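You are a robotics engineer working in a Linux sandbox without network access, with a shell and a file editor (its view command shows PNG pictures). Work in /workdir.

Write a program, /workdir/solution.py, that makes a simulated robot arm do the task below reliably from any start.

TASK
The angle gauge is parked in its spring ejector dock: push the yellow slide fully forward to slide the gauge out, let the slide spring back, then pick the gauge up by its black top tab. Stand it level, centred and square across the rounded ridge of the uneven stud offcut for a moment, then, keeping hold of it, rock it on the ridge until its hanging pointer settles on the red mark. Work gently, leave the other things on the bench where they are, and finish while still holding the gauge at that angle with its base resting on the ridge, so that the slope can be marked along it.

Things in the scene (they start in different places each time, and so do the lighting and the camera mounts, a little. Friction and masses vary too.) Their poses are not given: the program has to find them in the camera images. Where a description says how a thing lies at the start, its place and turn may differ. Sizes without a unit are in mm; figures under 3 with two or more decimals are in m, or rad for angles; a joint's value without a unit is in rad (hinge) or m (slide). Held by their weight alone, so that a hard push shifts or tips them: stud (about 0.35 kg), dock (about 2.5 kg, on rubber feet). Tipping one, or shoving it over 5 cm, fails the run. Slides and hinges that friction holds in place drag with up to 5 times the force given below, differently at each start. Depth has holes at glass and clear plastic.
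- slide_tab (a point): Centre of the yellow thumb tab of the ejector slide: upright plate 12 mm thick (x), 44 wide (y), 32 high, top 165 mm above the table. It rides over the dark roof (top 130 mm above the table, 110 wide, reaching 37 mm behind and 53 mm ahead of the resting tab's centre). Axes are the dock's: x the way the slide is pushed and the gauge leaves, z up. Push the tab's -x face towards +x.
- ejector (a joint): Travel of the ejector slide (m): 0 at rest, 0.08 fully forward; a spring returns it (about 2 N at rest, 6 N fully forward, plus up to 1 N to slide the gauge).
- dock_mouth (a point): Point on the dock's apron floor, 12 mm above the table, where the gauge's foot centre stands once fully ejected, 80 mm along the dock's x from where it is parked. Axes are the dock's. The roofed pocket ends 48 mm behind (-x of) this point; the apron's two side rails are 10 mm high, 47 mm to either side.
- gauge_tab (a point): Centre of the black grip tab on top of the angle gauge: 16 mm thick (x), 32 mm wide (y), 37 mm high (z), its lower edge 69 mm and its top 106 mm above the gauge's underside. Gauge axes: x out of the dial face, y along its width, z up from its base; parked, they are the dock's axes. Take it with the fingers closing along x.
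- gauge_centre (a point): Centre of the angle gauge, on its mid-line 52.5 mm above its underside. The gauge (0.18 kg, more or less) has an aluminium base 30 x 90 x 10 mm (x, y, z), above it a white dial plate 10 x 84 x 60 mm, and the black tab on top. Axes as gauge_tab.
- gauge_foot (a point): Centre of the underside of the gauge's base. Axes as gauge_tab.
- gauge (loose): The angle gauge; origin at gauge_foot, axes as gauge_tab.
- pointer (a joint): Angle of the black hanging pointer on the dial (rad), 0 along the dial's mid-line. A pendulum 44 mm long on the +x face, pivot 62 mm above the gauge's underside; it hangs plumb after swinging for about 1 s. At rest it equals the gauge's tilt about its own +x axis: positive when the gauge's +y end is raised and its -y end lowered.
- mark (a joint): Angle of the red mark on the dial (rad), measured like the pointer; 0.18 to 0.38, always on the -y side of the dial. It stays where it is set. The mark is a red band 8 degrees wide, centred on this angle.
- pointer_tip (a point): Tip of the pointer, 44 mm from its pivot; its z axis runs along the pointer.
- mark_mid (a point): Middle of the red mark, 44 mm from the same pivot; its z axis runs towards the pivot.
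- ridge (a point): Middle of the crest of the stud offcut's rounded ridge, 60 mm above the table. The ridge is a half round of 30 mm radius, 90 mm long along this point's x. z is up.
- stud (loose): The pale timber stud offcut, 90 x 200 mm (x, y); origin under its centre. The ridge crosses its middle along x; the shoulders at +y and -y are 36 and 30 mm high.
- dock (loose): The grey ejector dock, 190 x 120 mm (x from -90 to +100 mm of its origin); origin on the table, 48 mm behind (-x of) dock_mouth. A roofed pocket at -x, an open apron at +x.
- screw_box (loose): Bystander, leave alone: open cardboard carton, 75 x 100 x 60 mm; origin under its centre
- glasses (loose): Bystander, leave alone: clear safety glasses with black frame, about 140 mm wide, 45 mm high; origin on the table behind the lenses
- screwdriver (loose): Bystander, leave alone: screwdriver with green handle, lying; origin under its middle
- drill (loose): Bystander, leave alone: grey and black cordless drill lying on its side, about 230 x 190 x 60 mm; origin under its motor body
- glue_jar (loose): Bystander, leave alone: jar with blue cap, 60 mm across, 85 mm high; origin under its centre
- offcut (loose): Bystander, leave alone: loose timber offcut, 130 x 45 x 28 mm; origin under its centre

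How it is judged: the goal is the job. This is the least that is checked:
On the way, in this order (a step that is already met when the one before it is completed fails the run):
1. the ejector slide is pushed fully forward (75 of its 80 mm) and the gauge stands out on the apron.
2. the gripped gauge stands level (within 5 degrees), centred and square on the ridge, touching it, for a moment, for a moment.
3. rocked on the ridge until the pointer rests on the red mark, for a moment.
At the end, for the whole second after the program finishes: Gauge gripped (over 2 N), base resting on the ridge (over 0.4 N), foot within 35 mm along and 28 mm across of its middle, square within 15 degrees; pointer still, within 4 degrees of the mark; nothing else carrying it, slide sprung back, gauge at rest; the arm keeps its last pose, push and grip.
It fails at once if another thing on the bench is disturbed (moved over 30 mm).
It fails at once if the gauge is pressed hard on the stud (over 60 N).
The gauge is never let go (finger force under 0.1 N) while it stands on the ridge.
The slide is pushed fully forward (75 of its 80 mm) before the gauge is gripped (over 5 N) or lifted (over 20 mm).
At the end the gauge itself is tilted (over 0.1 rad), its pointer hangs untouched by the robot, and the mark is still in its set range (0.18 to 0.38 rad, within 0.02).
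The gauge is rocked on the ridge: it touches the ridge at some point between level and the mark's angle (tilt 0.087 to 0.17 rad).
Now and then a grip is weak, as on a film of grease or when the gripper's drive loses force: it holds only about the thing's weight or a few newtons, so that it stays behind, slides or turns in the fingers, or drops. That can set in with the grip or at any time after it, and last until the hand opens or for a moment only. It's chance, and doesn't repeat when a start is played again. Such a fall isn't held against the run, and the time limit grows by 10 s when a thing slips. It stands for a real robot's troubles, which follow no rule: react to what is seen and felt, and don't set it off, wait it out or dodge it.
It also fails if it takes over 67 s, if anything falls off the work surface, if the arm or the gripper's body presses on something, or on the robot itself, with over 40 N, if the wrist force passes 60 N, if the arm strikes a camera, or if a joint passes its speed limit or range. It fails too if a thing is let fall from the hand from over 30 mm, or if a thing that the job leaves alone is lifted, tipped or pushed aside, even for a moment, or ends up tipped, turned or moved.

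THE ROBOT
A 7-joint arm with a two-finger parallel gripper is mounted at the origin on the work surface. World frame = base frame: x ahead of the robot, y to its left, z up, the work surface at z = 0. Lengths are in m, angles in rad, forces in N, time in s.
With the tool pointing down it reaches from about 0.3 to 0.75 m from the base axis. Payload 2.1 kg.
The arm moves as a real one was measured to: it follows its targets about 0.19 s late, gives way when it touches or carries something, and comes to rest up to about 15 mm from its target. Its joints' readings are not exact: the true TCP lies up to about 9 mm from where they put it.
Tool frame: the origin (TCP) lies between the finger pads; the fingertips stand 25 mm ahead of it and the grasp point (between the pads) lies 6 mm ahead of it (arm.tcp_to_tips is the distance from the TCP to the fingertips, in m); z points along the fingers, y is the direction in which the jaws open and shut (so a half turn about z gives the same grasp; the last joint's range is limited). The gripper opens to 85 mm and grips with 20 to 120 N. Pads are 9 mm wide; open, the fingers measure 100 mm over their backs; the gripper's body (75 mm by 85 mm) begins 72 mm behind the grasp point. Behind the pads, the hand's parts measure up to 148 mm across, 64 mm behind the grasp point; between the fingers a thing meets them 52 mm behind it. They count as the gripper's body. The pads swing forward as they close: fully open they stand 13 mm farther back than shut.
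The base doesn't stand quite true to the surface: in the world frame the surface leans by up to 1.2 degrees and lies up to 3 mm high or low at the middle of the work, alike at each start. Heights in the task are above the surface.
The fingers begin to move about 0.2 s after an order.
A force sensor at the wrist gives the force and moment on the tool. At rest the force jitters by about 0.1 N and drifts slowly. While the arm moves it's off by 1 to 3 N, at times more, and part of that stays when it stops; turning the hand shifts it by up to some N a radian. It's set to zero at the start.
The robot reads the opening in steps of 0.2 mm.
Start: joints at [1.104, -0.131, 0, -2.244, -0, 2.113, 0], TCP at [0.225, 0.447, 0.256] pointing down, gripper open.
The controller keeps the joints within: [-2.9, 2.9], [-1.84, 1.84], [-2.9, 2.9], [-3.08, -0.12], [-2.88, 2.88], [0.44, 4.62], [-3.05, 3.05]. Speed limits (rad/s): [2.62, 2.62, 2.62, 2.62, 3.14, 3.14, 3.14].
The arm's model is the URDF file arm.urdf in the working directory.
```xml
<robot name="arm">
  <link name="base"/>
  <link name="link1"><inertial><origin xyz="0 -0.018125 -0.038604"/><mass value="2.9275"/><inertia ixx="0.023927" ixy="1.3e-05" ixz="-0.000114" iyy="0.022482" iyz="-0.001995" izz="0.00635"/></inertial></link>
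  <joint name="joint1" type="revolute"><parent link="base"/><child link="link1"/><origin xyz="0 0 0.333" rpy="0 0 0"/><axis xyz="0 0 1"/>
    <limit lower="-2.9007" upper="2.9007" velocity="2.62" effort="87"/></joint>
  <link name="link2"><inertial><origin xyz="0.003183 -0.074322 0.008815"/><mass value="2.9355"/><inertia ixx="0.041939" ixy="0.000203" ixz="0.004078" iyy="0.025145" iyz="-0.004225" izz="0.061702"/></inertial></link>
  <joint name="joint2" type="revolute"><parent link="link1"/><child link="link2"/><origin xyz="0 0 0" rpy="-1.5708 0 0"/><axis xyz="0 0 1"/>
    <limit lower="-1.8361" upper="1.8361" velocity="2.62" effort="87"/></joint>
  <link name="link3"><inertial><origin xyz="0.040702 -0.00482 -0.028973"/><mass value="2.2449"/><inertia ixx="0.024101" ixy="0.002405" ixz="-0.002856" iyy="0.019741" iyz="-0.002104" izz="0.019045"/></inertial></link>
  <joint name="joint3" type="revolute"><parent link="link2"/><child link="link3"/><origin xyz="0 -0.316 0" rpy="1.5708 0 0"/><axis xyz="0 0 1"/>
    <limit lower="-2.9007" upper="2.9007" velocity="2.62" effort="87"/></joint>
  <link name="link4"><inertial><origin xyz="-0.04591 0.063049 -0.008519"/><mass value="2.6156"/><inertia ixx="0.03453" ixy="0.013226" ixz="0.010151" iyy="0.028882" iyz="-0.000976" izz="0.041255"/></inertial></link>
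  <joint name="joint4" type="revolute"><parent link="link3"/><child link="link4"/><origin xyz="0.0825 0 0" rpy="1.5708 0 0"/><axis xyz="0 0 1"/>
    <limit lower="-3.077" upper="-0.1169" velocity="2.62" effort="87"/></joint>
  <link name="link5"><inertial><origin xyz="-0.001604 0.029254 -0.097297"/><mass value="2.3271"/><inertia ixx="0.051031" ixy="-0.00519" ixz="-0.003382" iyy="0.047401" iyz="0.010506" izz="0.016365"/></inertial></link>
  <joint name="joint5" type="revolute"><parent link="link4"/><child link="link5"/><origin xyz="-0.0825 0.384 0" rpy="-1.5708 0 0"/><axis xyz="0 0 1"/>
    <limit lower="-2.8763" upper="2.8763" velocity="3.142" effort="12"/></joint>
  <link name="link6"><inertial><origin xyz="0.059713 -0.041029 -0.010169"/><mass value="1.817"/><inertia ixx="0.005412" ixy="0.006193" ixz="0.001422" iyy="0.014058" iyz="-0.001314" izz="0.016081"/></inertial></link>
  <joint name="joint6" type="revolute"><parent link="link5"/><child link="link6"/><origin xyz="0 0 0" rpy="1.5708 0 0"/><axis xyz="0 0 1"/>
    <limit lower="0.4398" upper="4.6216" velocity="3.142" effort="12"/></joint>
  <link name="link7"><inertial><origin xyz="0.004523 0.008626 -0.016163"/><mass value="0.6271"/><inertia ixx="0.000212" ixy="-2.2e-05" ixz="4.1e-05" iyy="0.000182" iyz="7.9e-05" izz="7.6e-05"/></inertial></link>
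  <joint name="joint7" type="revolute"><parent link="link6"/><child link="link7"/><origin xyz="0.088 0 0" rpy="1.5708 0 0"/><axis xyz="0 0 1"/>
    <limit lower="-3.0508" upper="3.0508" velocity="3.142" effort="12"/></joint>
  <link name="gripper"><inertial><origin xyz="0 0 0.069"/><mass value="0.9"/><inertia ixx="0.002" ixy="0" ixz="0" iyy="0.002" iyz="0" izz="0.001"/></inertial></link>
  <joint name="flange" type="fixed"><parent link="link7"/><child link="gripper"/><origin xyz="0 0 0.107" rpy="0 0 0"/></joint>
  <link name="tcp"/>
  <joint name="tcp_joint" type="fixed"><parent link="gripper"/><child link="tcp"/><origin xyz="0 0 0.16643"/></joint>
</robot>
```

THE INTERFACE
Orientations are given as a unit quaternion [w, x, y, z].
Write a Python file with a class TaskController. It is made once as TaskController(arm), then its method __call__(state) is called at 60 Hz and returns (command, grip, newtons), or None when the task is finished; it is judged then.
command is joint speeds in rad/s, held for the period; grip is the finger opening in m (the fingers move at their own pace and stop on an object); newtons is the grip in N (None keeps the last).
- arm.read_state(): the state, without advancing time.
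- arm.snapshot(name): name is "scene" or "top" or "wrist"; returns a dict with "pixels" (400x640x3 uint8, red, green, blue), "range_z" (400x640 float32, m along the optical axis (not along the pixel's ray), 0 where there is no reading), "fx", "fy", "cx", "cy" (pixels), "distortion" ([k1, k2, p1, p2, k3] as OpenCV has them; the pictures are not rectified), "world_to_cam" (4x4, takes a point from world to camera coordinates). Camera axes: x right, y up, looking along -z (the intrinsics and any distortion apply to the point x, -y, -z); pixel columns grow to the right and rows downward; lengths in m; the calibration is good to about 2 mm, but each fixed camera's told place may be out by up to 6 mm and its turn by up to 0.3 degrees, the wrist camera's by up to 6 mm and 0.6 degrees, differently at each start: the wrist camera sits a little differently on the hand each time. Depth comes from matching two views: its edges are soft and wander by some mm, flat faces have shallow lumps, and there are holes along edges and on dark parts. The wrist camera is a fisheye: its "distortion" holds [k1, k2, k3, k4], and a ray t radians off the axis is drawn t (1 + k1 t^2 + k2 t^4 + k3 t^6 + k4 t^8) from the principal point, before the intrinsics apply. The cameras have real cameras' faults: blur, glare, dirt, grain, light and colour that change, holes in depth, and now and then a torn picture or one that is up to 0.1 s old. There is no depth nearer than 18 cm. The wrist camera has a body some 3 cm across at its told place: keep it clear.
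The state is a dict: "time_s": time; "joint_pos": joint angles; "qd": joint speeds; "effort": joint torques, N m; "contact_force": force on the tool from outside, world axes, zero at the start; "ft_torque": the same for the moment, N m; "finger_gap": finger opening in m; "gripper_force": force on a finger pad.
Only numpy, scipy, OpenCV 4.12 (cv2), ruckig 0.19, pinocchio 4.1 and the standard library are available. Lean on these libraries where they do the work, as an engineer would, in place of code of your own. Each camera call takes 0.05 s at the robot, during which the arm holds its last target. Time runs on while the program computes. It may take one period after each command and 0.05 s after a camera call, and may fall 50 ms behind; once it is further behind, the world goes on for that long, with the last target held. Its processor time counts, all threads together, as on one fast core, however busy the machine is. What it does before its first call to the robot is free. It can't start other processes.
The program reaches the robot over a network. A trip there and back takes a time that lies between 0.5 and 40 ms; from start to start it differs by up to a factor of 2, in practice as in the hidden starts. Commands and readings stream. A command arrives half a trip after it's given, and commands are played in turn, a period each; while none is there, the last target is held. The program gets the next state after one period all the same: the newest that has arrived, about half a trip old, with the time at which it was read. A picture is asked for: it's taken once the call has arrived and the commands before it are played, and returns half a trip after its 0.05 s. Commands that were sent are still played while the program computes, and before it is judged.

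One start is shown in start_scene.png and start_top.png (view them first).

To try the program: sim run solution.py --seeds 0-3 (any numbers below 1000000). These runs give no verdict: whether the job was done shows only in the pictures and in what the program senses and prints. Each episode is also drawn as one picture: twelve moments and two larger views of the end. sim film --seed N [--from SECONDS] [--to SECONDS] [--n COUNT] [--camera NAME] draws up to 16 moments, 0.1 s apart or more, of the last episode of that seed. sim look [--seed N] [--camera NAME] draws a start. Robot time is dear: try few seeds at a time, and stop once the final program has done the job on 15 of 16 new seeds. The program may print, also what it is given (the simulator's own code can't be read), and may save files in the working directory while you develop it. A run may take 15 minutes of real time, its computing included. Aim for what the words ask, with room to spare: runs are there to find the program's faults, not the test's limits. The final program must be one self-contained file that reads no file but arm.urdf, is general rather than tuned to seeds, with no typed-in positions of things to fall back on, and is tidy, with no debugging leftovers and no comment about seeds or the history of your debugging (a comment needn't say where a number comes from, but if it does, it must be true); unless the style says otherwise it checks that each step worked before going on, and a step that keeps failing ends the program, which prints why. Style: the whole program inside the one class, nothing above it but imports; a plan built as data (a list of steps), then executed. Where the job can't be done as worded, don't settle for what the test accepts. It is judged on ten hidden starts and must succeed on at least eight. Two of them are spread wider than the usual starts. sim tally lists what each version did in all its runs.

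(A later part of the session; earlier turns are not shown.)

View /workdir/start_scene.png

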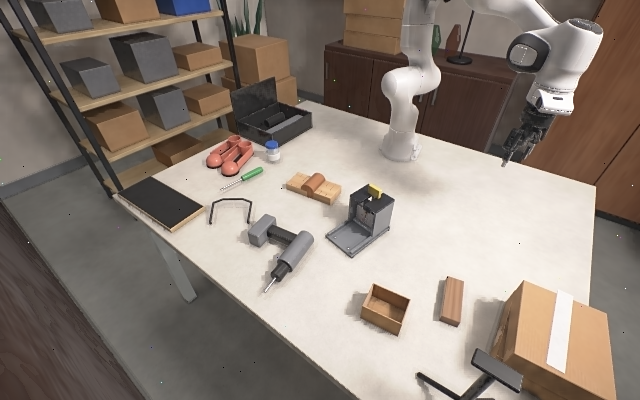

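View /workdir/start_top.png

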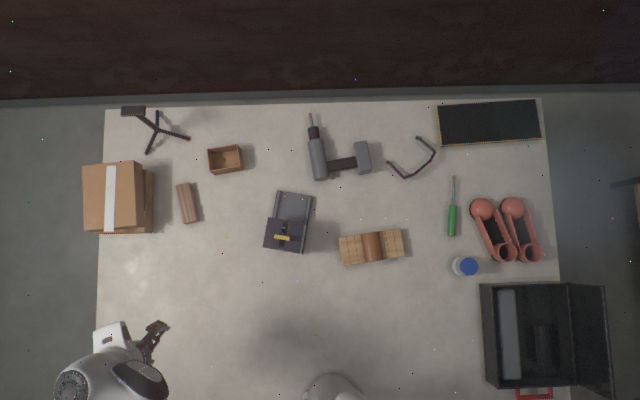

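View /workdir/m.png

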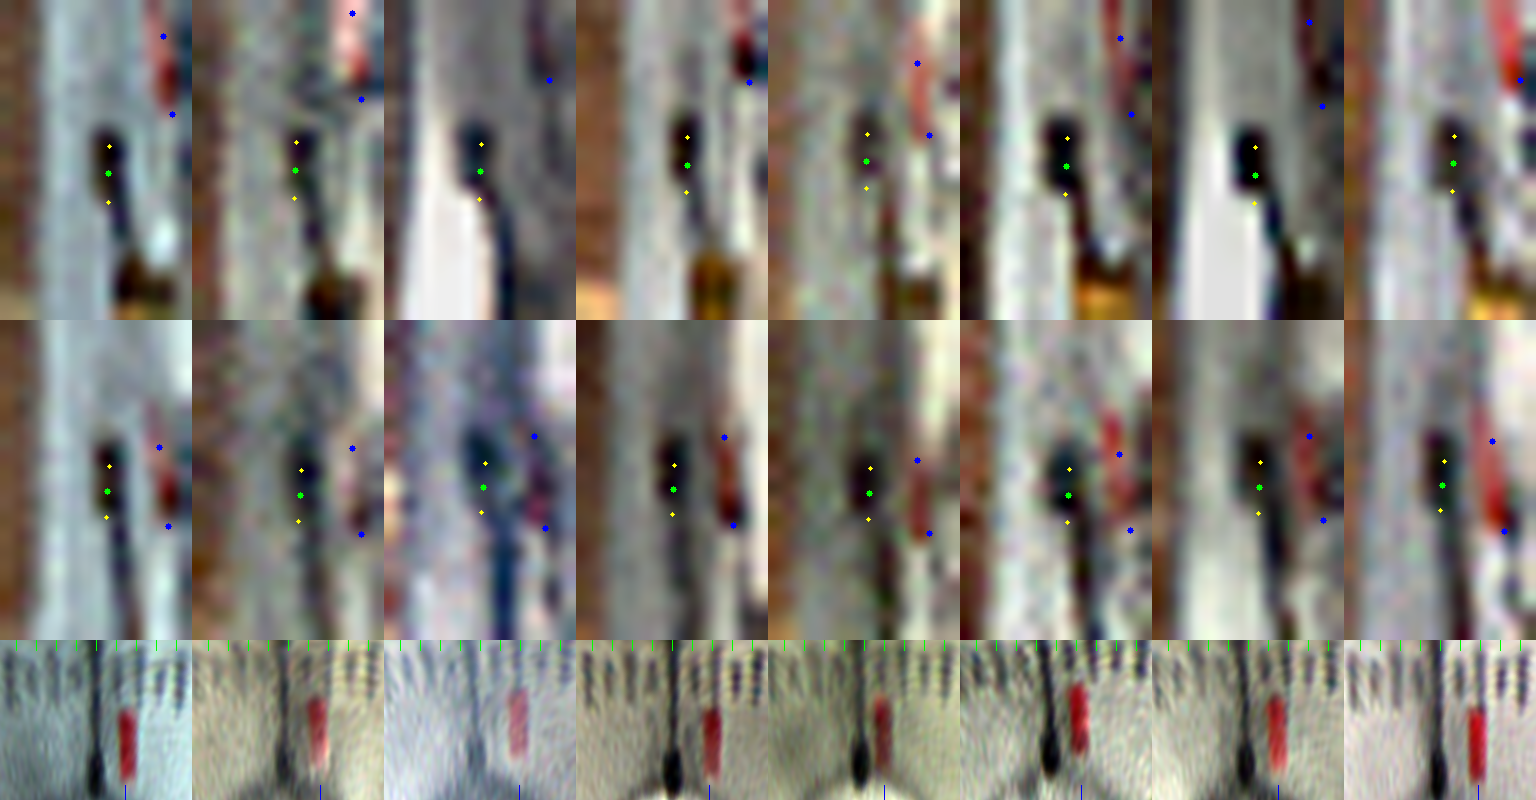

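```bash
cd /workdir; cat > inj.py <<'E'


_Dev = TaskController
class TaskController(_Dev):
    t0=None
    def STEP(s):
        if s.t0 is None:s.t0=s.state['time_s']+DELAY
        yield from super().STEP()
    def __call__(s,st):
        on=s.t0 is not None and s.t0<st['time_s']<s.t0+DUR
        if s.t0 is not None and s.t0<st['time_s']<s.t0+DUR+.25 and s.watch_grip:st=dict(st,finger_gap=.015,gripper_force=45.)
        r=super().__call__(st)
        return (r[0],.017,r[2]) if on and r and r[1]==0 else r
E
cat > inj.sh <<'E'
#!/bin/bash
cd /workdir; sed "s/STEP/$2/g;s/DELAY/$3/;s/DUR/$4/g" inj.py | cat solution.py devtail.py - > dev_inj.py
sim run dev_inj.py --seeds $1 | tee last.txt | grep -v 'DIR\|printed:'
python - <<'P'
import re,os,shutil
for m in re.finditer(r'seed (\d+): .*?DIR (\S+)',open('last.txt').read(),re.S):
    shutil.rmtree(f'd/{m[1]}',ignore_errors=True);os.rename(m[2],f'd/{m[1]}')
P
E
chmod +x inj.sh; ./inj.sh 15 _lift 0 1.0; ./inj.sh 16 _carry 1.3 0.4
```

```text
seed 15: ran (39.11 s, 0.33 s of it while the program computed)
  peaks (forces smoothed over 0.04 s; joint_speed as a share of its limit): {'wrist_N': 8.83, 'joint_speed': 0.44}
      9.4 s  slide stopped at 83.1 mm
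     14.2 s  mark read as [21.6 21.7] degrees
     19.4 s  'lift the gauge' failed: the gauge slid 17 mm and turned 0 degrees in the fingers
     32.4 s  tilt -0.1 degrees, 1.7 N on the ridge
     37.2 s  tilt 21.9 degrees, 2.3 N on the ridge
     37.5 s  done: holding the gauge on the ridge with its pointer on the mark
seed 15 drawn, picture: /workdir/pics/film_17_15.png
1 run
seed 16: ran (59.6 s, 0.62 s of it while the program computed)
  peaks (forces smoothed over 0.04 s; joint_speed as a share of its limit): {'wrist_N': 9.48, 'joint_speed': 0.35}
     10.9 s  slide stopped at 84.6 mm
     15.7 s  mark read as [22.1 21.8] degrees
     23.1 s  'carry it to the ridge' failed: the gauge has left the fingers
     29.7 s  'find the gauge' failed: the gauge is not where it was expected
     35.4 s  'lift the gauge' failed: the gauge is not seen where it was held
     52.9 s  tilt 0.0 degrees, 2.5 N on the ridge
     57.7 s  tilt 21.9 degrees, 2.7 N on the ridge
     58.0 s  done: holding the gauge on the ridge with its pointer on the mark
seed 16 drawn, picture: /workdir/pics/film_18_16.png
1 run
```

```bash
cd /workdir; cat > sh.py <<'E'
from off import *
import sys
c,S=load(sys.argv[1]);ims=[]
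for h in S:
    if 'image' not in h or h['t']<float(sys.argv[2]):continue
    sh=use(c,h);G=sh.hand@c.held if c.held is not None else c.gauge
    im=overlay(c,sh,G,66,3);cv2.putText(im,'%.1f %s'%(h['t'],h['by']),(3,15),0,.6,(0,255,255),2);ims.append(im)
    d=np.linalg.inv(c.dock)@G;print(h['t'],h['by'],d[:3,3]*1e3,pin.log3(d[:3,:3])*57.3)
ims=ims[:12]
while len(ims)%4:ims.append(ims[0]*0)
cv2.imwrite('m.png',np.vstack([np.hstack(ims[i:i+4]) for i in range(0,len(ims),4)]))
E
python sh.py 16 20; sim film --seed 16 --from 22 --to 36 --n 16
```

View /workdir/m.png

```text
20.225 _grip [46.8593  4.8961 12.3576] [0.088  0.5139 0.7944]
21.1583 _lift [45.5021  5.9251 24.0697] [-0.4562  0.8185  0.0783]
25.025 _search_gauge [ 53.0995 149.5631  89.1366] [-0.0138 -0.2511 -1.5668]
28.0917 _find_gauge [-41.0047  66.9871  61.1344] [-11.8907  13.8583 -90.2198]
29.675 _search_gauge [-41.0047  66.9871  61.1344] [-11.8907  13.8583 -90.2198]
32.3917 _find_gauge [ 53.5478 167.6156   1.0506] [   0.1299    0.1985 -180.0002]
34.475 _grip [ 54.3651 168.0589   1.1948] [   1.4109    0.3327 -178.8173]
35.4083 _lift [ 55.7856 166.896   16.424 ] [   2.5699   -0.712  -178.9411]
39.8083 _search_gauge [ 75.6605 167.3249  -3.718 ] [  -0.0777    0.0976 -178.9186]
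41.3 _find_gauge [ 77.0781 166.8203  -0.0793] [   1.244    -0.403  -178.9673]
43.3667 _grip [ 77.8138 168.1912   1.2042] [   2.165     0.0815 -178.5991]
44.3 _lift [ 77.1599 167.9586  14.3414] [   2.596    -0.3925 -178.6333]
50.05 _carry [ 16.7427 442.9091  85.1389] [  0.7666   0.5222 -22.4408]
52.9333 _roll_to [ 17.738 451.116  64.819] [  0.9722  -0.3711 -22.8635]
57.6667 _roll_to [ 15.7705 450.8361  67.1071] [ 22.2354  -4.4883 -22.4378]
picture: /workdir/pics/part_0_16.png
```

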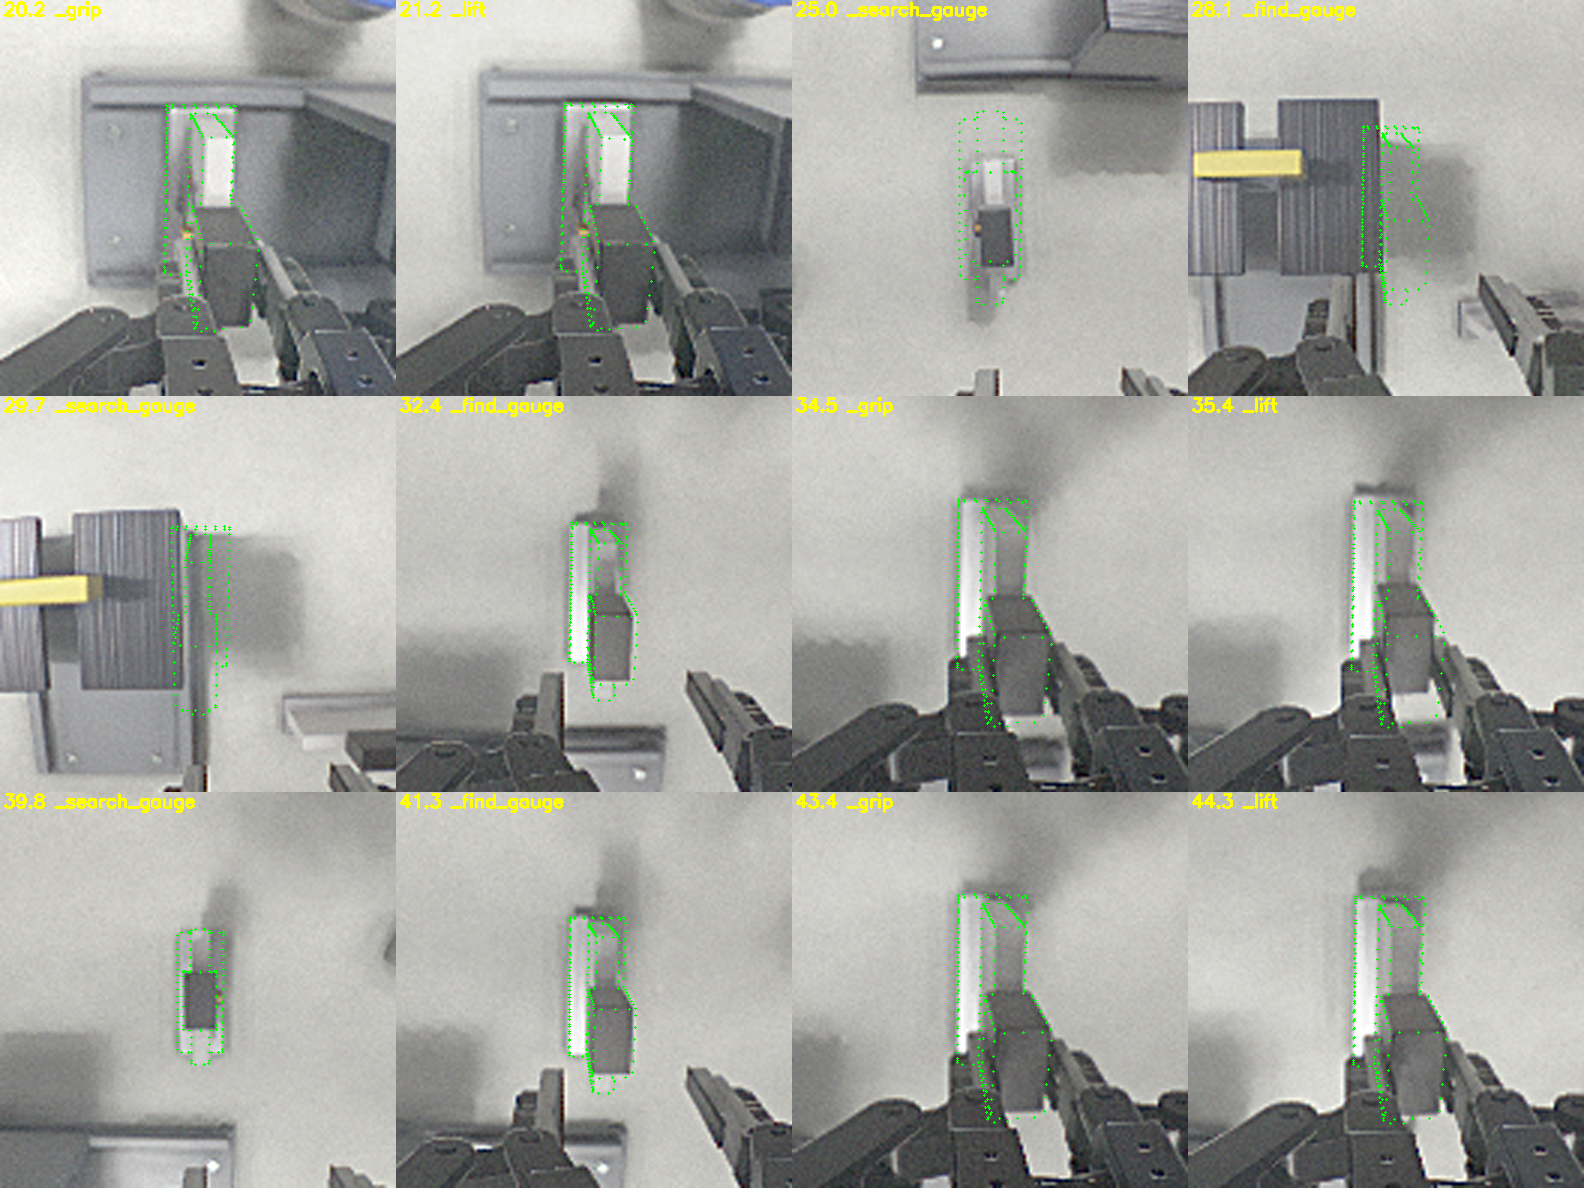

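```bash
cd /workdir; python pl.py 16 32 46; python - <<'E'
from off import *
c,S=load('16');inv=np.linalg.inv
for h in S:
    if h.get('held') is None:continue
    sh=use(c,h);hd,g=c._held_pose(sh);d=inv(c.held)@hd;gp=np.array([0,0,.091]);print(h['t'],g,(c._apply(d,gp)-gp)*1e3,np.degrees(c._tilt(d,np.eye(4))))
E
```

View /workdir/m.png

View /workdir/pics/part_0_16.png

```text
20.225 True [-0.3294  1.8967 -0.9309] -0.5407455901436609
21.1583 True [0.1877 0.0803 0.0116] -0.12189270696991808
34.475 True [-0.076  -1.1545 -0.1809] 0.474993344663276
35.4083 False [ 0.9602 -2.353  -6.9077] 0.12188441003676954
43.3667 True [ 0.2466 -1.0547 -0.0637] 0.20345598993163075
44.3 True [ 0.3003 -0.5838  0.2871] 0.6626327581063262
50.05 True [-0.3117 -0.0173 -0.1878] -0.18498697368647368
52.9333 True [-0.2725  0.0155 -0.0896] 0.09379586188661324
57.6667 True [-0.459  -0.1345  0.0552] -0.12747764547030854
```

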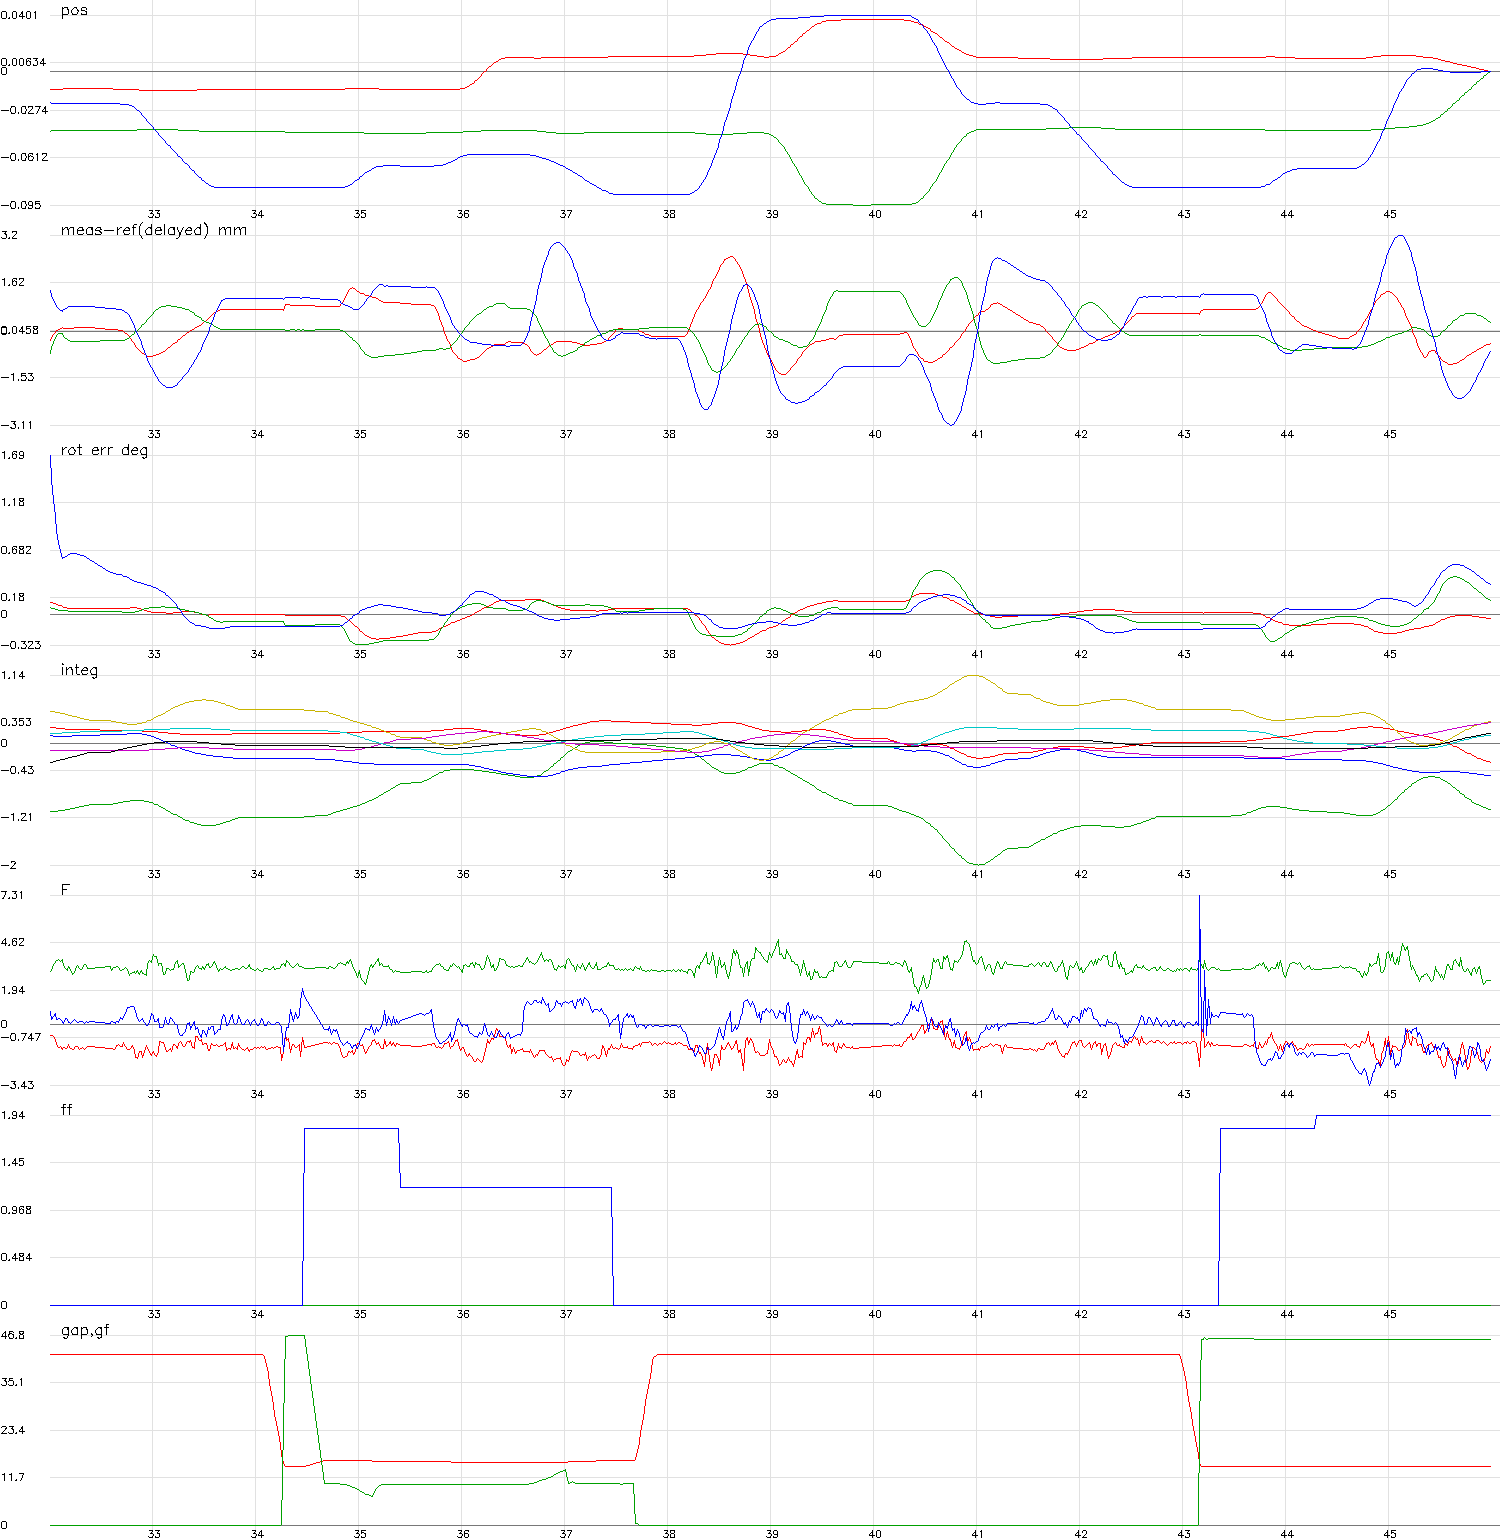

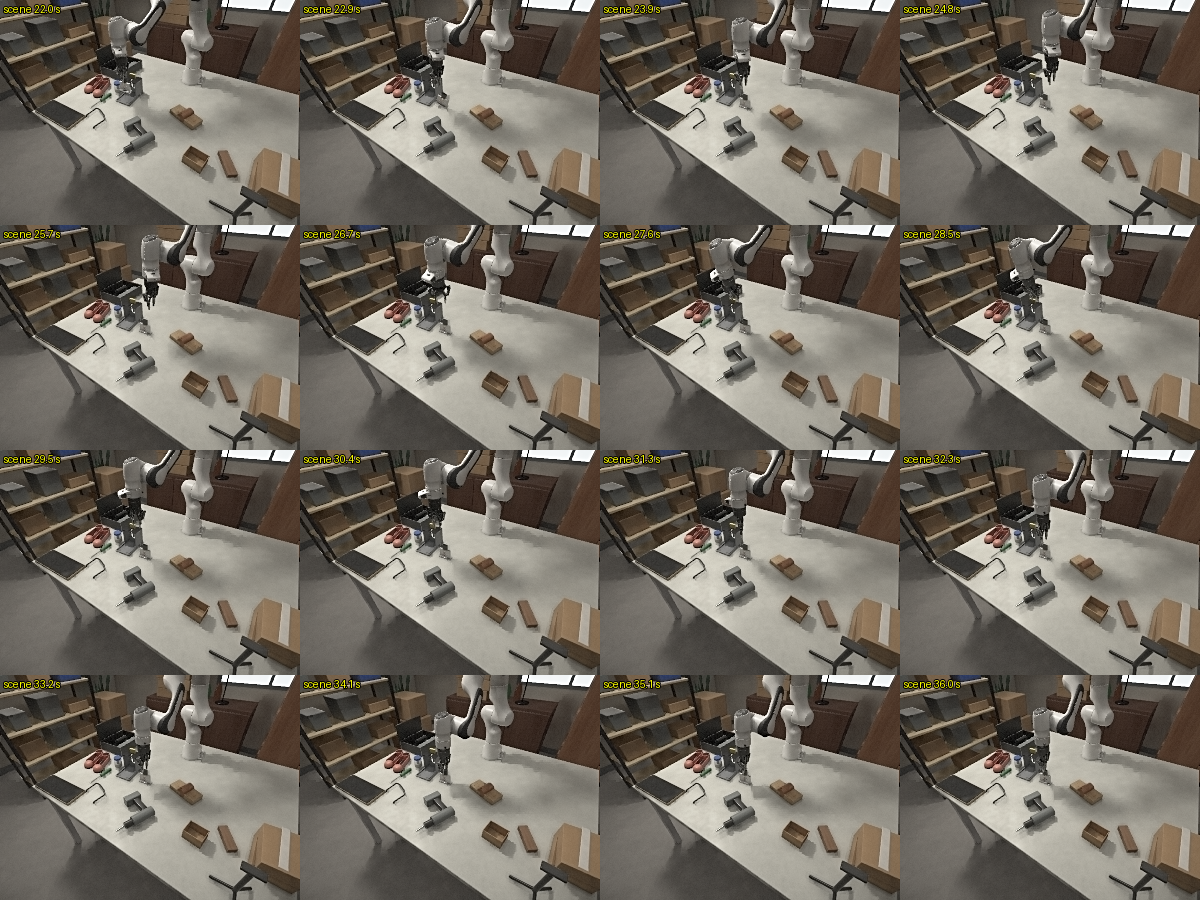

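```bash
cd /workdir; python - <<'E'
s=open('solution.py').read()
def rep(a,b):
    global s
    assert s.count(a)==1,a
    s=s.replace(a,b)
def sect(a,b,new):
    global s
    i=s.index(a);j=s.index(b,i);s=s[:i]+new+s[j:]
rep('''        self.held = None  # the gauge's pose in the tool frame, while it is gripped
        self.watch_grip, self.limp_periods = False, 0
        self.weight, self.press = 0.0, None
''','''        self.held, self.sightings = None, 0  # the gripped gauge's pose in the tool frame
        self.watch_grip = self.over_ridge = self.slipped = False
        self.limp_periods, self.weight, self.press, self.touch_gap = 0, 0.0, 0.0, 0.0
''')
rep("self.SLIDE_X - 0.016","self.SLIDE_X - 0.0125")
rep("at(touch - 0.018, 0.215), at(touch - 0.018)","at(touch - 0.021, 0.215), at(touch - 0.021)")
rep("at(end - 0.007)","at(end - 0.009)")
rep("at(end + 0.025)","at(end + 0.02)")
rep("at(touch - 0.008)","at(touch - 0.011)")
rep("at(touch - 0.010, self","at(touch - 0.013, self")
rep("reached > end - 0.008","reached > end - 0.005")
sect("        self.gauge, good = self._align(shot, self.dock @","    def _read_mark",'''        self.gauge, support = self._align(shot, self.dock @ self._pose(self.MOUTH), (5, 5, 3), (0.01, 0.01, 0.03))
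        self._require(support > self.GOOD_FIT, "the gauge is not seen on the apron")
        self._require((inv(self.dock) @ self.gauge)[0, 3] > self.MOUTH[0] - 0.007, "the gauge is not fully out")
        x, y = np.meshgrid(np.linspace(-0.004, 0.004, 3), np.linspace(-0.012, 0.012, 7))
        tab, roof = (np.median(np.log(8 + self._rectify(shot, self.dock, x + at[0], y + at[1], at[2])), (0, 1))
                     for at in ((self.SLIDE_X, 0, self.SLIDE_TOP), (-0.03, -0.035, 0.13)))
        self._require((tab - roof) @ [0.5, 0.5, -1] > 0.1, "the yellow slide has not sprung back")

''')
sect("    def _find_gauge","    # ------------------------------------------------------------------ free space",'''    def _find_gauge(self):
        """Looks at the gauge from just above its tab; puts it down first if it is still held."""
        if self.held is not None:
            yield from self._put_down()
        if self.mislaid:
            yield from self._search_gauge()
        self.opening = self.GRIP_OPENING
        yield from self._travel(self._over(self.gauge, (0, 0, self.GRIP_HEIGHT + 0.06)), lowest=0.16)
        yield from self._settle()
        gauge, support = self._align(self._look(), self.gauge, (5, 5, 3), (0.02, 0.01, 0.03))
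        self.mislaid = support < self.GOOD_FIT
        self._require(not self.mislaid, "the gauge is not where it was expected")
        self.gauge = gauge

    def _grip(self):
        yield from self._move(self._over(self.gauge, (0, 0, self.GRIP_HEIGHT)), speed=0.08, guard=True)
        yield from self._settle()
        self.free_force, self.held = self._force(), inv(self._hand()) @ self.gauge
        self.held[1, 3] = 0.0  # the closing fingers centre the tab
        self.opening, self.newtons, self.trim_gain = 0.0, self.GRIP_FORCE, 0.0
        yield from self._wait(0.6)
        self.trim_gain, self.watch_grip, self.limp_periods, self.slipped = 2.0, True, 0, False
        self._require(0.012 < self.state["finger_gap"] < 0.019, "the fingers did not close on the tab")
        held, support = self._held_pose(self._look(), self.held)
        self._require(support > self.GOOD_FIT, "the gauge is not seen in the fingers")
        self.held, self.sightings = held, 1

    def _lift(self):
        self.push = np.array([0, 0, self.weight])
        yield from self._move(self._pose((0, 0, 0.015)) @ self._wanted(), speed=0.06)
        yield from self._settle()
        hanging = self._force()
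        self._check_held(self._look())
        self.weight, self.free_force = np.clip((self.free_force - hanging)[2], 1.4, 2.4), hanging

    def _carry(self):
        """Brings the gauge to just above the ridge, and measures the stud from there."""
        self._bear_weight()
        goal = self.stud @ self._pose((0, 0, self.RIDGE_HEIGHT + self.CLEARANCE))
        yield from self._move(*self._route(goal), speed=0.2, guard=True)
        self.over_ridge = True
        yield from self._settle()
        force, shot = self._force(), self._look()
        self._check_held(shot)
        self.stud = self._refine("stud", shot, self.stud, self._stud_relief)
        if self._ridge_gap() > 0.004:
            self.free_force = force

    def _stand_level(self):
        def at(height):
            return self.stud @ self._pose((0, 0, self.RIDGE_HEIGHT + height)) @ inv(self.held)

        yield from self._move(at(np.clip(self._ridge_gap(), 0, 0.005)), speed=0.06, guard=True)
        yield from self._wait(0.25)
        touched = yield from self._move(at(-0.008), speed=0.012, until=lambda: self._ridge_load(3) > 1.1)
        self._require(touched, "the ridge was not felt")
        self.press, self.trim_gain = self.weight, 1.0
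        self.touch_gap = np.clip(self._ridge_gap(), -0.002, 0.002)
        yield from self._roll_to(0.0, tolerance=0.035, off_centre=0.010, rest=0.9)

    def _rock(self):
        yield from self._roll_to(self.mark, tolerance=0.018, off_centre=0.018, rest=1.5)

    # ------------------------------------------------------------------ on the ridge

    def _roll_to(self, tilt, tolerance, off_centre, rest):
        """Rolls the gauge on the ridge until it is seen and felt to rest there at a tilt."""
        error = tilt - self._tilt(self._hand() @ self.held, self.stud)
        for _ in range(5):
            yield from self._roll(error, rest)
            load, shot = self._ridge_load(), self._look()
            steady = self._check_held(shot)
            gauge = shot.hand @ self.held
            error = tilt - self._tilt(gauge, self._fit_bench(self._points(shot), self.stud))
            self._say(f"tilt {np.degrees(tilt - error):.1f} degrees, {load:.1f} N on the ridge")
            self._require(norm((inv(self.stud) @ gauge)[:2, 3]) < off_centre, "the gauge is off the ridge's middle")
            self._require(abs(self._ridge_gap()) < 0.008, "the gauge is not on the ridge")
            if steady and abs(error) < tolerance and load > 1.2:
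                yield from self._tick()
                return
        raise self.Fault("the gauge does not come to rest at the wanted tilt")

    def _roll(self, angle, rest):
        """Rolls the gauge by an angle without sliding, then rests.

        Along the base's normal the hand gives way, and keeps a little over the gauge's own weight
        on the ridge. It eases off if it sinks, which means that the pads are sliding on the tab.
        """
        tilt = self._tilt(self._wanted() @ self.held, self.stud)
        axis = self.stud @ self._pose((0, 0, self.RIDGE_HEIGHT - self.RIDGE_RADIUS), (tilt, 0, 0))
        hand, rise = inv(axis) @ self._wanted(), 0.0
        for share in np.r_[self._profile(abs(angle), 0.16, 0.4), np.ones(round(rest / self.DT))]:
            rolled = axis @ self._pose(turn=(share * angle, 0, 0))
            normal = rolled[:3, 2]
            rise += 0.1 * (self._hand() - self._fk(self.history[0]))[:3, 3] @ normal
            gap = self._ridge_gap() - self.touch_gap
            load = self.weight + (0.1 if self.slipped else 0.6) + 500 * (gap - np.clip(gap, -0.002, 0.002))
            self.press = np.clip(self.press + 2 * self.DT * (load - self._ridge_load(3)), -2, 6)
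            self.push = self.weight * self.stud[:3, 2] - self.press * normal
            self.q = self._ik(rolled @ self._pose((0, self.RIDGE_RADIUS * share * angle, rise)) @ hand, self.q)
            yield from self._tick()

    def _ridge_gap(self):
        """How far the base of the held gauge stands off the ridge."""
        axis = self._apply(self.stud, np.array([0, 0, self.RIDGE_HEIGHT - self.RIDGE_RADIUS]))
        return -self._apply(inv(self._hand() @ self.held), axis)[2] - self.RIDGE_RADIUS

    def _ridge_load(self, samples=12):
        """The ridge's push on the base, less the shift that rolling the hand gives the sensor."""
        gauge = self._hand() @ self.held
        offset = self.free_force + self.force_per_roll * self._tilt(gauge, self.stud)
        return (self._force(samples) - offset) @ gauge[:3, 2]

    def _bear_weight(self):
        self.over_ridge, self.trim_gain, self.push = False, 2.0, np.array([0, 0, self.weight])

    # ------------------------------------------------------------------ keeping hold

    def _tick(self):
        """Lets one period pass, and feels whether the gauge is still firmly held."""
        yield
        if not self.watch_grip:
            return
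        if self._empty_handed():
            raise self.Slip("the gauge has left the fingers")
        pinch = self.state["gripper_force"]
        self.limp_periods = self.limp_periods + 1 if pinch < self.GRIP_FORCE / 2 else 0
        if self.limp_periods > 4:
            self._slipping(f"the grip has fallen to {pinch:.0f} N")
        if self.limp_periods > 60 and pinch < 3:
            raise self.Slip("the fingers hardly press any more")

    def _empty_handed(self):
        return self.state["finger_gap"] < 0.010

    def _slipping(self, news):
        """Over the ridge, which takes the weight, squeezes and goes on; elsewhere asks for a new grip."""
        self.newtons = self.SQUEEZE_FORCE
        if not self.over_ridge:
            raise self.Slip(news)
        if not self.slipped:
            self._say(news)
        self.slipped = True

    def _held_pose(self, shot, guess):
        gauge, support = self._align(shot, shot.hand @ guess, (1.5, 5, 5), (0.1, 0.01, 0.01), in_hand=True)
        return inv(shot.hand) @ gauge, support

    def _check_held(self, shot):
        """Updates the gauge's pose in the fingers from a picture; True if it has not moved."""
        def moved(held):
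            change = inv(self.held @ grasp) @ held @ grasp
            return norm(change[1:3, 3]), abs(self._tilt(change, np.eye(4)))

        grasp = self._pose(self.GRASP)
        held, support = self._held_pose(shot, self.held)
        if support < 0.8 or np.any(np.greater(moved(held), self.SLIP_LIMITS)):
            guesses = (self.held @ grasp @ self._pose((0, 0, z), (turn, 0, 0)) @ inv(grasp)
                       for z, turn in itertools.product((0.006, -0.006, -0.016), (-0.3, -0.18, -0.07, 0.07, 0.18)))
            other, rival = max((self._held_pose(shot, guess) for guess in guesses), key=lambda fit: fit[1])
            if rival > support + 0.05:
                held, support = other, rival
        if support < self.GOOD_FIT:
            raise self.Slip("the gauge is not seen where it was held")
        slide, turn = moved(held)
        steady = np.all(np.less((slide, turn), self.SLIP_LIMITS))
        self.sightings = self.sightings + 1 if steady else 1
        self.held = self._between(self.held, held, 1 / min(self.sightings, 3))
        if not steady:
            self._slipping(f"the gauge slid {1000 * slide:.0f} mm and turned {np.degrees(turn):.0f} degrees")
        return steady

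    def _put_down(self):
        """Stands the gauge, if it is still in the fingers, on the nearest free ground and lets go."""
        def stopped(force):
            return self._empty_handed() or (self._force(3) - rest)[2] > force

        self.watch_grip, rest = False, self._force()
        self._bear_weight()
        yield from self._brake()
        spot = self._free_spot()
        if norm((spot - self._wanted() @ self.held)[:3, 3]) > 0.025:
            yield from self._move(*self._route(spot @ self._pose((0, 0, 0.02))), speed=0.2, until=lambda: stopped(6))
        if not self._empty_handed():
            yield from self._move(spot @ self._pose((0, 0, -0.002)) @ inv(self.held), speed=0.03,
                                  until=lambda: stopped(3.5))
        self.gauge = self._hand() @ self.held
        self.mislaid = norm((spot - self.gauge)[:3, 3]) > 0.005
        self.held, self.push, self.opening = None, np.zeros(3), self.GRIP_OPENING
        yield from self._wait(0.5)

    def _search_gauge(self):
        """Finds a fallen gauge among the depth readings that nothing else explains."""
        last = self._upright(self.gauge, self.dock)
        yield from self._travel(self._over(last, (-0.023, 0.06, self.TRAVEL_HEIGHT)))
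        yield from self._settle()
        shot = self._look()
        bench = self._fit_bench(self._points(shot), last)
        fits = [self._align(shot, self._fit_gauge(clump, bench), (3, 3, 3), (0.03, 0.03, 0.03))
                for clump in self._unexplained(shot, bench)]
        self._require(fits, "the gauge is nowhere to be seen")
        gauge, support = max(fits, key=lambda fit: fit[1])
        self._require(support > self.GOOD_FIT, "nothing on the bench looks like the gauge")
        lean = (inv(bench) @ gauge)[2, :3]
        self._require(abs(lean[0]) < 0.3 and lean[2] > 0.65, "the gauge has toppled, so its tab can't be gripped")
        # The boxes look the same from front and back; a fall does not turn the dial about.
        self.gauge = gauge if gauge[:3, 0] @ last[:3, 0] > 0 else gauge @ self._pose(turn=(0, 0, np.pi))

''')
rep("        self.watch_grip = self.over_ridge = self.slipped = False","        self.watch_grip = self.over_ridge = self.slipped = self.mislaid = False")
rep("self.touch_gap = 0, 0.0, 0.0, 0.0","self.touch_gap = 0, 1.8, 0.0, 0.0")
rep('''    GRIP_OPENING,''','''    GRASP = np.array([0, 0, 0.091])  # where the pads then hold it
    CLEARANCE = 0.017  # under the carried gauge
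    SLIP_LIMITS = (0.0025, 0.035)  # a slide and a turn in the fingers that count as slipping
    GOOD_FIT = 0.6  # the share of a model that a picture must bear out
    GRIP_OPENING,''')
rep("centre = np.array([0, 0, self.GRIP_HEIGHT - 0.01 if in_hand else 0])","centre = self.GRASP if in_hand else np.zeros(3)")
rep("Returns the pose, and whether the picture bears it out.","Returns the pose, and the share of the model that the picture bears out.")
rep('''        depth_share = close[len(strength):].mean() if len(facing) > 10 else 1.0
        return shot.camera @ view_for(change), edge_share > 0.6 and depth_share > 0.6''','''        depth_share = close[len(strength):].mean() if len(facing) > 10 else 0.75
        return shot.camera @ view_for(change), edge_share * depth_share''')
sect("    def _route","    # ------------------------------------------------------------------ motion",'''    def _route(self, goal):
        """Hand poses that take the gauge to a goal, as low as the things on the way allow."""
        start = self._upright(self._wanted() @ self.held, goal @ self._pose((0, 0, -self._height(goal))))
        finish, options = goal @ self._pose((0, 0, -self._height(goal))), []
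        side = np.sign((inv(start) @ finish)[1, 3])
        for via in ([], [start @ self._pose((0.01, side * 0.125, 0))]):
            corners = [start, *via, finish]
            swept = [self._between(a, b, share)
                     for a, b in zip(corners, corners[1:]) for share in np.linspace(0, 1, 16)]
            height = max(self._tallest(pose, 0.030, 0.062) for pose in swept) + self.CLEARANCE
            options.append((height + 0.01 * len(via), max(height, self._height(goal)), corners))
        _, height, corners = min(options, key=lambda option: option[0])
        return [pose @ inv(self.held) for pose in [c @ self._pose((0, 0, height)) for c in corners] + [goal]]

    def _free_spot(self):
        """The nearest place where the held gauge can stand and be gripped again."""
        here = self._wanted() @ self.held
        if norm((here - self.gauge)[:2, 3]) < 0.006:
            return self.gauge
        here, steps = self._upright(here, self.dock), np.arange(-0.2, 0.21, 0.02)
        for x, y in sorted(itertools.product(steps, steps), key=norm):
            spot = here @ self._pose((x, y, 0))
            if (0.36 < norm(spot[:2, 3]) < 0.72 and self._tallest(spot, 0.04, 0.065) == 0
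                    and self._tallest(spot, 0.075, 0.1) < 0.09):
                return spot
        return self.gauge

    def _height(self, pose):
        return (inv(self.dock) @ pose)[2, 3]

''')
rep("""        start = self._upright(self._wanted() @ self.held, goal @ self._pose((0, 0, -self._height(goal))))
        finish, options = goal @ self._pose((0, 0, -self._height(goal))), []
""","""        finish = goal @ self._pose((0, 0, -self._height(goal)))
        start, options = self._upright(self._wanted() @ self.held, finish), []
""")
rep("height = (inv(self.dock) @ ball)[2, 3] - radius\n            if height <","if self._height(ball) - radius <")
rep("rise = lowest - (inv(self.dock) @ here)[2, 3]","rise = lowest - self._height(here)")
rep('''    def _wait(self''','''    def _brake(self):
        """Brings a move that was broken off to a smooth stop."""
        speed = self.speed
        for share in np.linspace(1, 0, 12):
            self.q = self.q + share * speed * self.DT
            yield from self._tick()

    def _wait(self''')
rep('''    @staticmethod
    def _tilt(''','''    @staticmethod
    def _between(a, b, share):
        return pin.SE3.Interpolate(pin.SE3(a), pin.SE3(b), share).homogeneous

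    @staticmethod
    def _tilt(''')
sect("        image, depth = (\n","        camera = inv(last",'''        image = self._trimmed_mean([picture["pixels"] for picture in pictures])
        depth = self._trimmed_mean([picture["range_z"] for picture in pictures[-3:]])
        depth[depth < 0.1] = 0
''')
rep('''    def _cloud(self''','''    @staticmethod
    def _trimmed_mean(frames):
        stack = np.array(frames)
        return (stack.sum(0, dtype=np.float32) - stack.min(0) - stack.max(0)) / (len(frames) - 2)

    def _cloud(self''')
rep("self.rays, self.lens, self.mount = {}, None, None","self.rays, self.lens, self.mount, self.told_mount = {}, None, None, None")
i=s.index("    def _unexplained")
s=s[:i]+'''    def _unexplained(self, shot, bench):
        """Clumps of points near the frame `bench` that stand above all that is known to be there."""
        points = self._points(shot)
        points = points[norm((points - bench[:3, 3])[:, :2], axis=1) < 0.17]
        expected, others = np.full(len(points), 0.006), self.clutter * [1, 1, 0]
        for pose, relief in ((self.dock, self._dock_relief), (self.stud, self._stud_relief)):
            expected += relief(*self._apply(inv(pose), points)[:, :2].T, 0.008)
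            others = others[relief(*self._apply(inv(pose), others)[:, :2].T, 0.02) < 0.004]
        x, y, _ = self._apply(inv(self.dock), points).T
        expected += self._block(x, y, -0.09, 0, 0.055, 0.012) + 0.01 * self._block(x, y, 0, 0.1, 0.06, 0.008)
        apart = cKDTree(others[:, :2]).query(points[:, :2])[0] > 0.015
        points, clumps = points[apart & (self._apply(inv(bench), points)[:, 2] > expected)], []
        while len(points) > 40 and len(clumps) < 3:
            seed = points[cKDTree(points).query_ball_point(points, 0.04, return_length=True).argmax()]
            near = norm((points - seed)[:, :2], axis=1) < 0.075
            clumps.append(points[near])
            points = points[~near]
        return clumps

    def _fit_gauge(self, points, last):
        """The gauge's pose that fits the points best, from starts standing, leaning and lying."""
        def misfit(x, start):
            return self._gauge_distance(self._apply(inv(start @ self._pose(x[:3], x[3:])), points))

        points, fits = points[::max(1, len(points) // 200)], []
        for turn in ((0, 0, 0), (0, 0, 0.6), (0, 0, -0.6), (0.55, 0, 0), (-0.55, 0, 0), (0, 1.5, 0), (0, -1.5, 0)):
            start = last @ self._pose(turn=turn)
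            start[:3, 3] = points.mean(0) - start[:3, 2] * (0.055 if turn[1] else 0.07) - last[:3, 2] * 0.006
            fit = least_squares(misfit, np.zeros(6), args=(start,), loss="soft_l1", f_scale=0.002,
                                x_scale=[0.01] * 3 + [0.2] * 3, max_nfev=20)
            fits.append((fit.cost, start @ self._pose(fit.x[:3], fit.x[3:])))
        return min(fits, key=lambda fit: fit[0])[1]
'''
open('solution.py','w').write(s)
E
cat > t8.py <<'E'
from off import *
import sys
inv=np.linalg.inv
for sd in map(str,range(6,17)):
    c,S=load(sd);o=[]
    for h in S:
        if 'image' not in h:continue
        sh=use(c,h)
        if h['by']=='_check_ejection':
            c.dock=c._fit_bench(c._points(sh),c.dock);G,su=c._align(sh,c.dock@c._pose(c.MOUTH),(5,5,3),(.01,.01,.03))
            x,y=np.meshgrid(np.linspace(-.004,.004,3),np.linspace(-.012,.012,7))
            tab,roof=(np.median(np.log(8+c._rectify(sh,c.dock,x+at[0],y+at[1],at[2])),(0,1)) for at in((c.SLIDE_X,0,c.SLIDE_TOP),(-.03,-.035,.13)))
            o.append('ej %.2f x%.1f yel %.2f'%(su,(inv(c.dock)@G)[0,3]*1e3,(tab-roof)@[.5,.5,-1]))
        elif h['by']=='_find_gauge':o.append('find %.2f'%c._align(sh,c.gauge,(5,5,3),(.02,.01,.03))[1])
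        elif h['by']=='_search_gauge':
            b=c._fit_bench(c._points(sh),c._upright(c.gauge,c.dock));f=[c._align(sh,c._fit_gauge(p,b),(3,3,3),(.03,)*3) for p in c._unexplained(sh,b)]
            o.append('search '+str([((inv(c.dock)@g)[:3,3].round(3),round(float(q),2)) for g,q in f]))
        elif h['held'] is not None:o.append('%.2f'%c._held_pose(sh,c.held)[1])
    print(sd,*o)
E
python t8.py
cat > t9.py <<'E'
from off import *
inv=np.linalg.inv;rng=np.random.default_rng(0);R=[]
for sd in map(str,range(6,16)):
    c,S=load(sd);c._say=lambda t:0
    for h in [h for h in S if h['by'] in('_roll_to','_carry')][-3:]:
      for _ in range(3):
        sh=use(c,h);true=c._held_pose(sh,c.held)[0];g=c._pose(c.GRASP);c.over_ridge=True;c.sightings=2
        d=rng.uniform([-.003,-.016,-.3],[.003,.006,.2])*rng.choice([.3,1]);c.held=true@g@inv(c._pose((0,d[0],d[1]),(d[2],0,0)))@inv(g)
        try:st=c._check_held(sh);e=inv(true@g)@c.held@g;r=(np.degrees(e[2,1]),np.linalg.norm(e[:3,3])*1e3)
        except c.Slip:st=None;r=(99,99)
        R.append(r)
        if abs(r[0])>1.2 or r[1]>1.5:print(sd,h['by'],d*[1e3,1e3,57.3],st,np.round(r,1))
print(len(R),np.median(np.abs(R),0))
E
python t9.py
```

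```text
6 ej 0.64 x45.8 yel 0.48 find 0.69 0.72 0.93 0.77 0.69 0.69
7 ej 0.64 x45.9 yel 0.81 find 0.83 0.73 0.78 0.77 0.74 0.65
8 ej 0.63 x46.4 yel 0.81 find 0.80 0.81 0.92 0.89 0.87 0.86
9 ej 0.66 x46.2 yel 0.55 find 0.77 0.73 0.83 0.74 0.77 0.62
10 ej 0.87 x46.2 yel 0.43 find 0.81 0.80 0.75 0.79 0.81 0.87
11 ej 0.88 x45.8 yel 0.64 find 0.74 0.79 0.80 0.94 0.86 0.86
12 ej 0.82 x45.7 yel 0.85 find 0.76 0.78 0.75 0.65 0.66 0.59
13 ej 0.72 x45.7 yel 0.81 find 0.73 0.70 0.85 0.86 0.76 0.82
14 ej 0.78 x45.8 yel 0.78 find 0.78 0.81 0.78 0.77 0.80 0.75
15 ej 0.76 x46.0 yel 0.70 find 0.83 0.70 0.74 search [(array([0.049, 0.003, 0.012]), 0.86)] find 0.84 0.68 0.68 0.64 0.69 0.75
16 ej 0.57 x47.1 yel 0.72 find 0.80 0.70 0.74 search [(array([0.051, 0.171, 0.002]), 0.64)] find 0.00 search [(array([0.054, 0.168, 0.001]), 0.74)] find 0.79 0.72 0.10 search [(array([ 0.077,  0.167, -0.   ]), 0.71)] find 0.77 0.66 0.67 0.77 0.75 0.79
6 _roll_to [ 1.1133 -1.6899  2.534 ] True [-1.9  1.3]
7 _roll_to [ 0.1697 -2.5698 -1.791 ] True [1.2 1.8]
7 _roll_to [ -1.6371  -2.2899 -14.783 ] False [12.6  5.2]
7 _roll_to [ -0.298    1.5191 -10.5821] False [8.3 3.5]
7 _roll_to [-0.1718 -3.4898 -4.377 ] False [7.9 3.6]
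9 _carry [ 0.5434  1.2953 -2.8696] False [11.3  5. ]
9 _roll_to [ 0.4176 -0.7451 -4.9132] False [12.7  5.7]
9 _roll_to [ 0.3946 -4.6945  1.3576] False [7.9 4. ]
9 _roll_to [-2.5999 -8.4252 -4.8619] False [8.2 3.4]
10 _carry [ 0.155  -1.143   1.8025] True [-1.2  0.8]
11 _roll_to [ 2.2878 -4.7645 -7.3259] False [-1.2  0.9]
12 _carry [  0.47   -11.7291  -2.1195] False [-1.4  1.2]
12 _roll_to [ -1.9366  -7.4625 -15.388 ] False [6.2 2.2]
12 _roll_to [-2.4734 -7.308   7.8364] False [-2.5  2.2]
13 _roll_to [-0.0714 -1.4507  1.6302] True [-1.5  0.8]
14 _carry [ 0.8892  0.3559 -0.9838] False [8.1 3.7]
14 _carry [ 0.6796 -4.227   0.9319] False [8.1 3.8]
14 _carry [ 1.7349  1.5823 -7.9565] False [5.4 3.4]
14 _roll_to [-1.648  -8.0292 -5.2301] False [9.8 4.3]
14 _roll_to [ 0.0745 -4.0567 -1.6593] False [9.8 4.4]
14 _roll_to [ 0.4399  0.8224 -3.9629] False [13.3  6. ]
15 _carry [ 0.4818 -1.0335 -4.3504] False [1.9 1.8]
90 [0.1643 0.2682]
```

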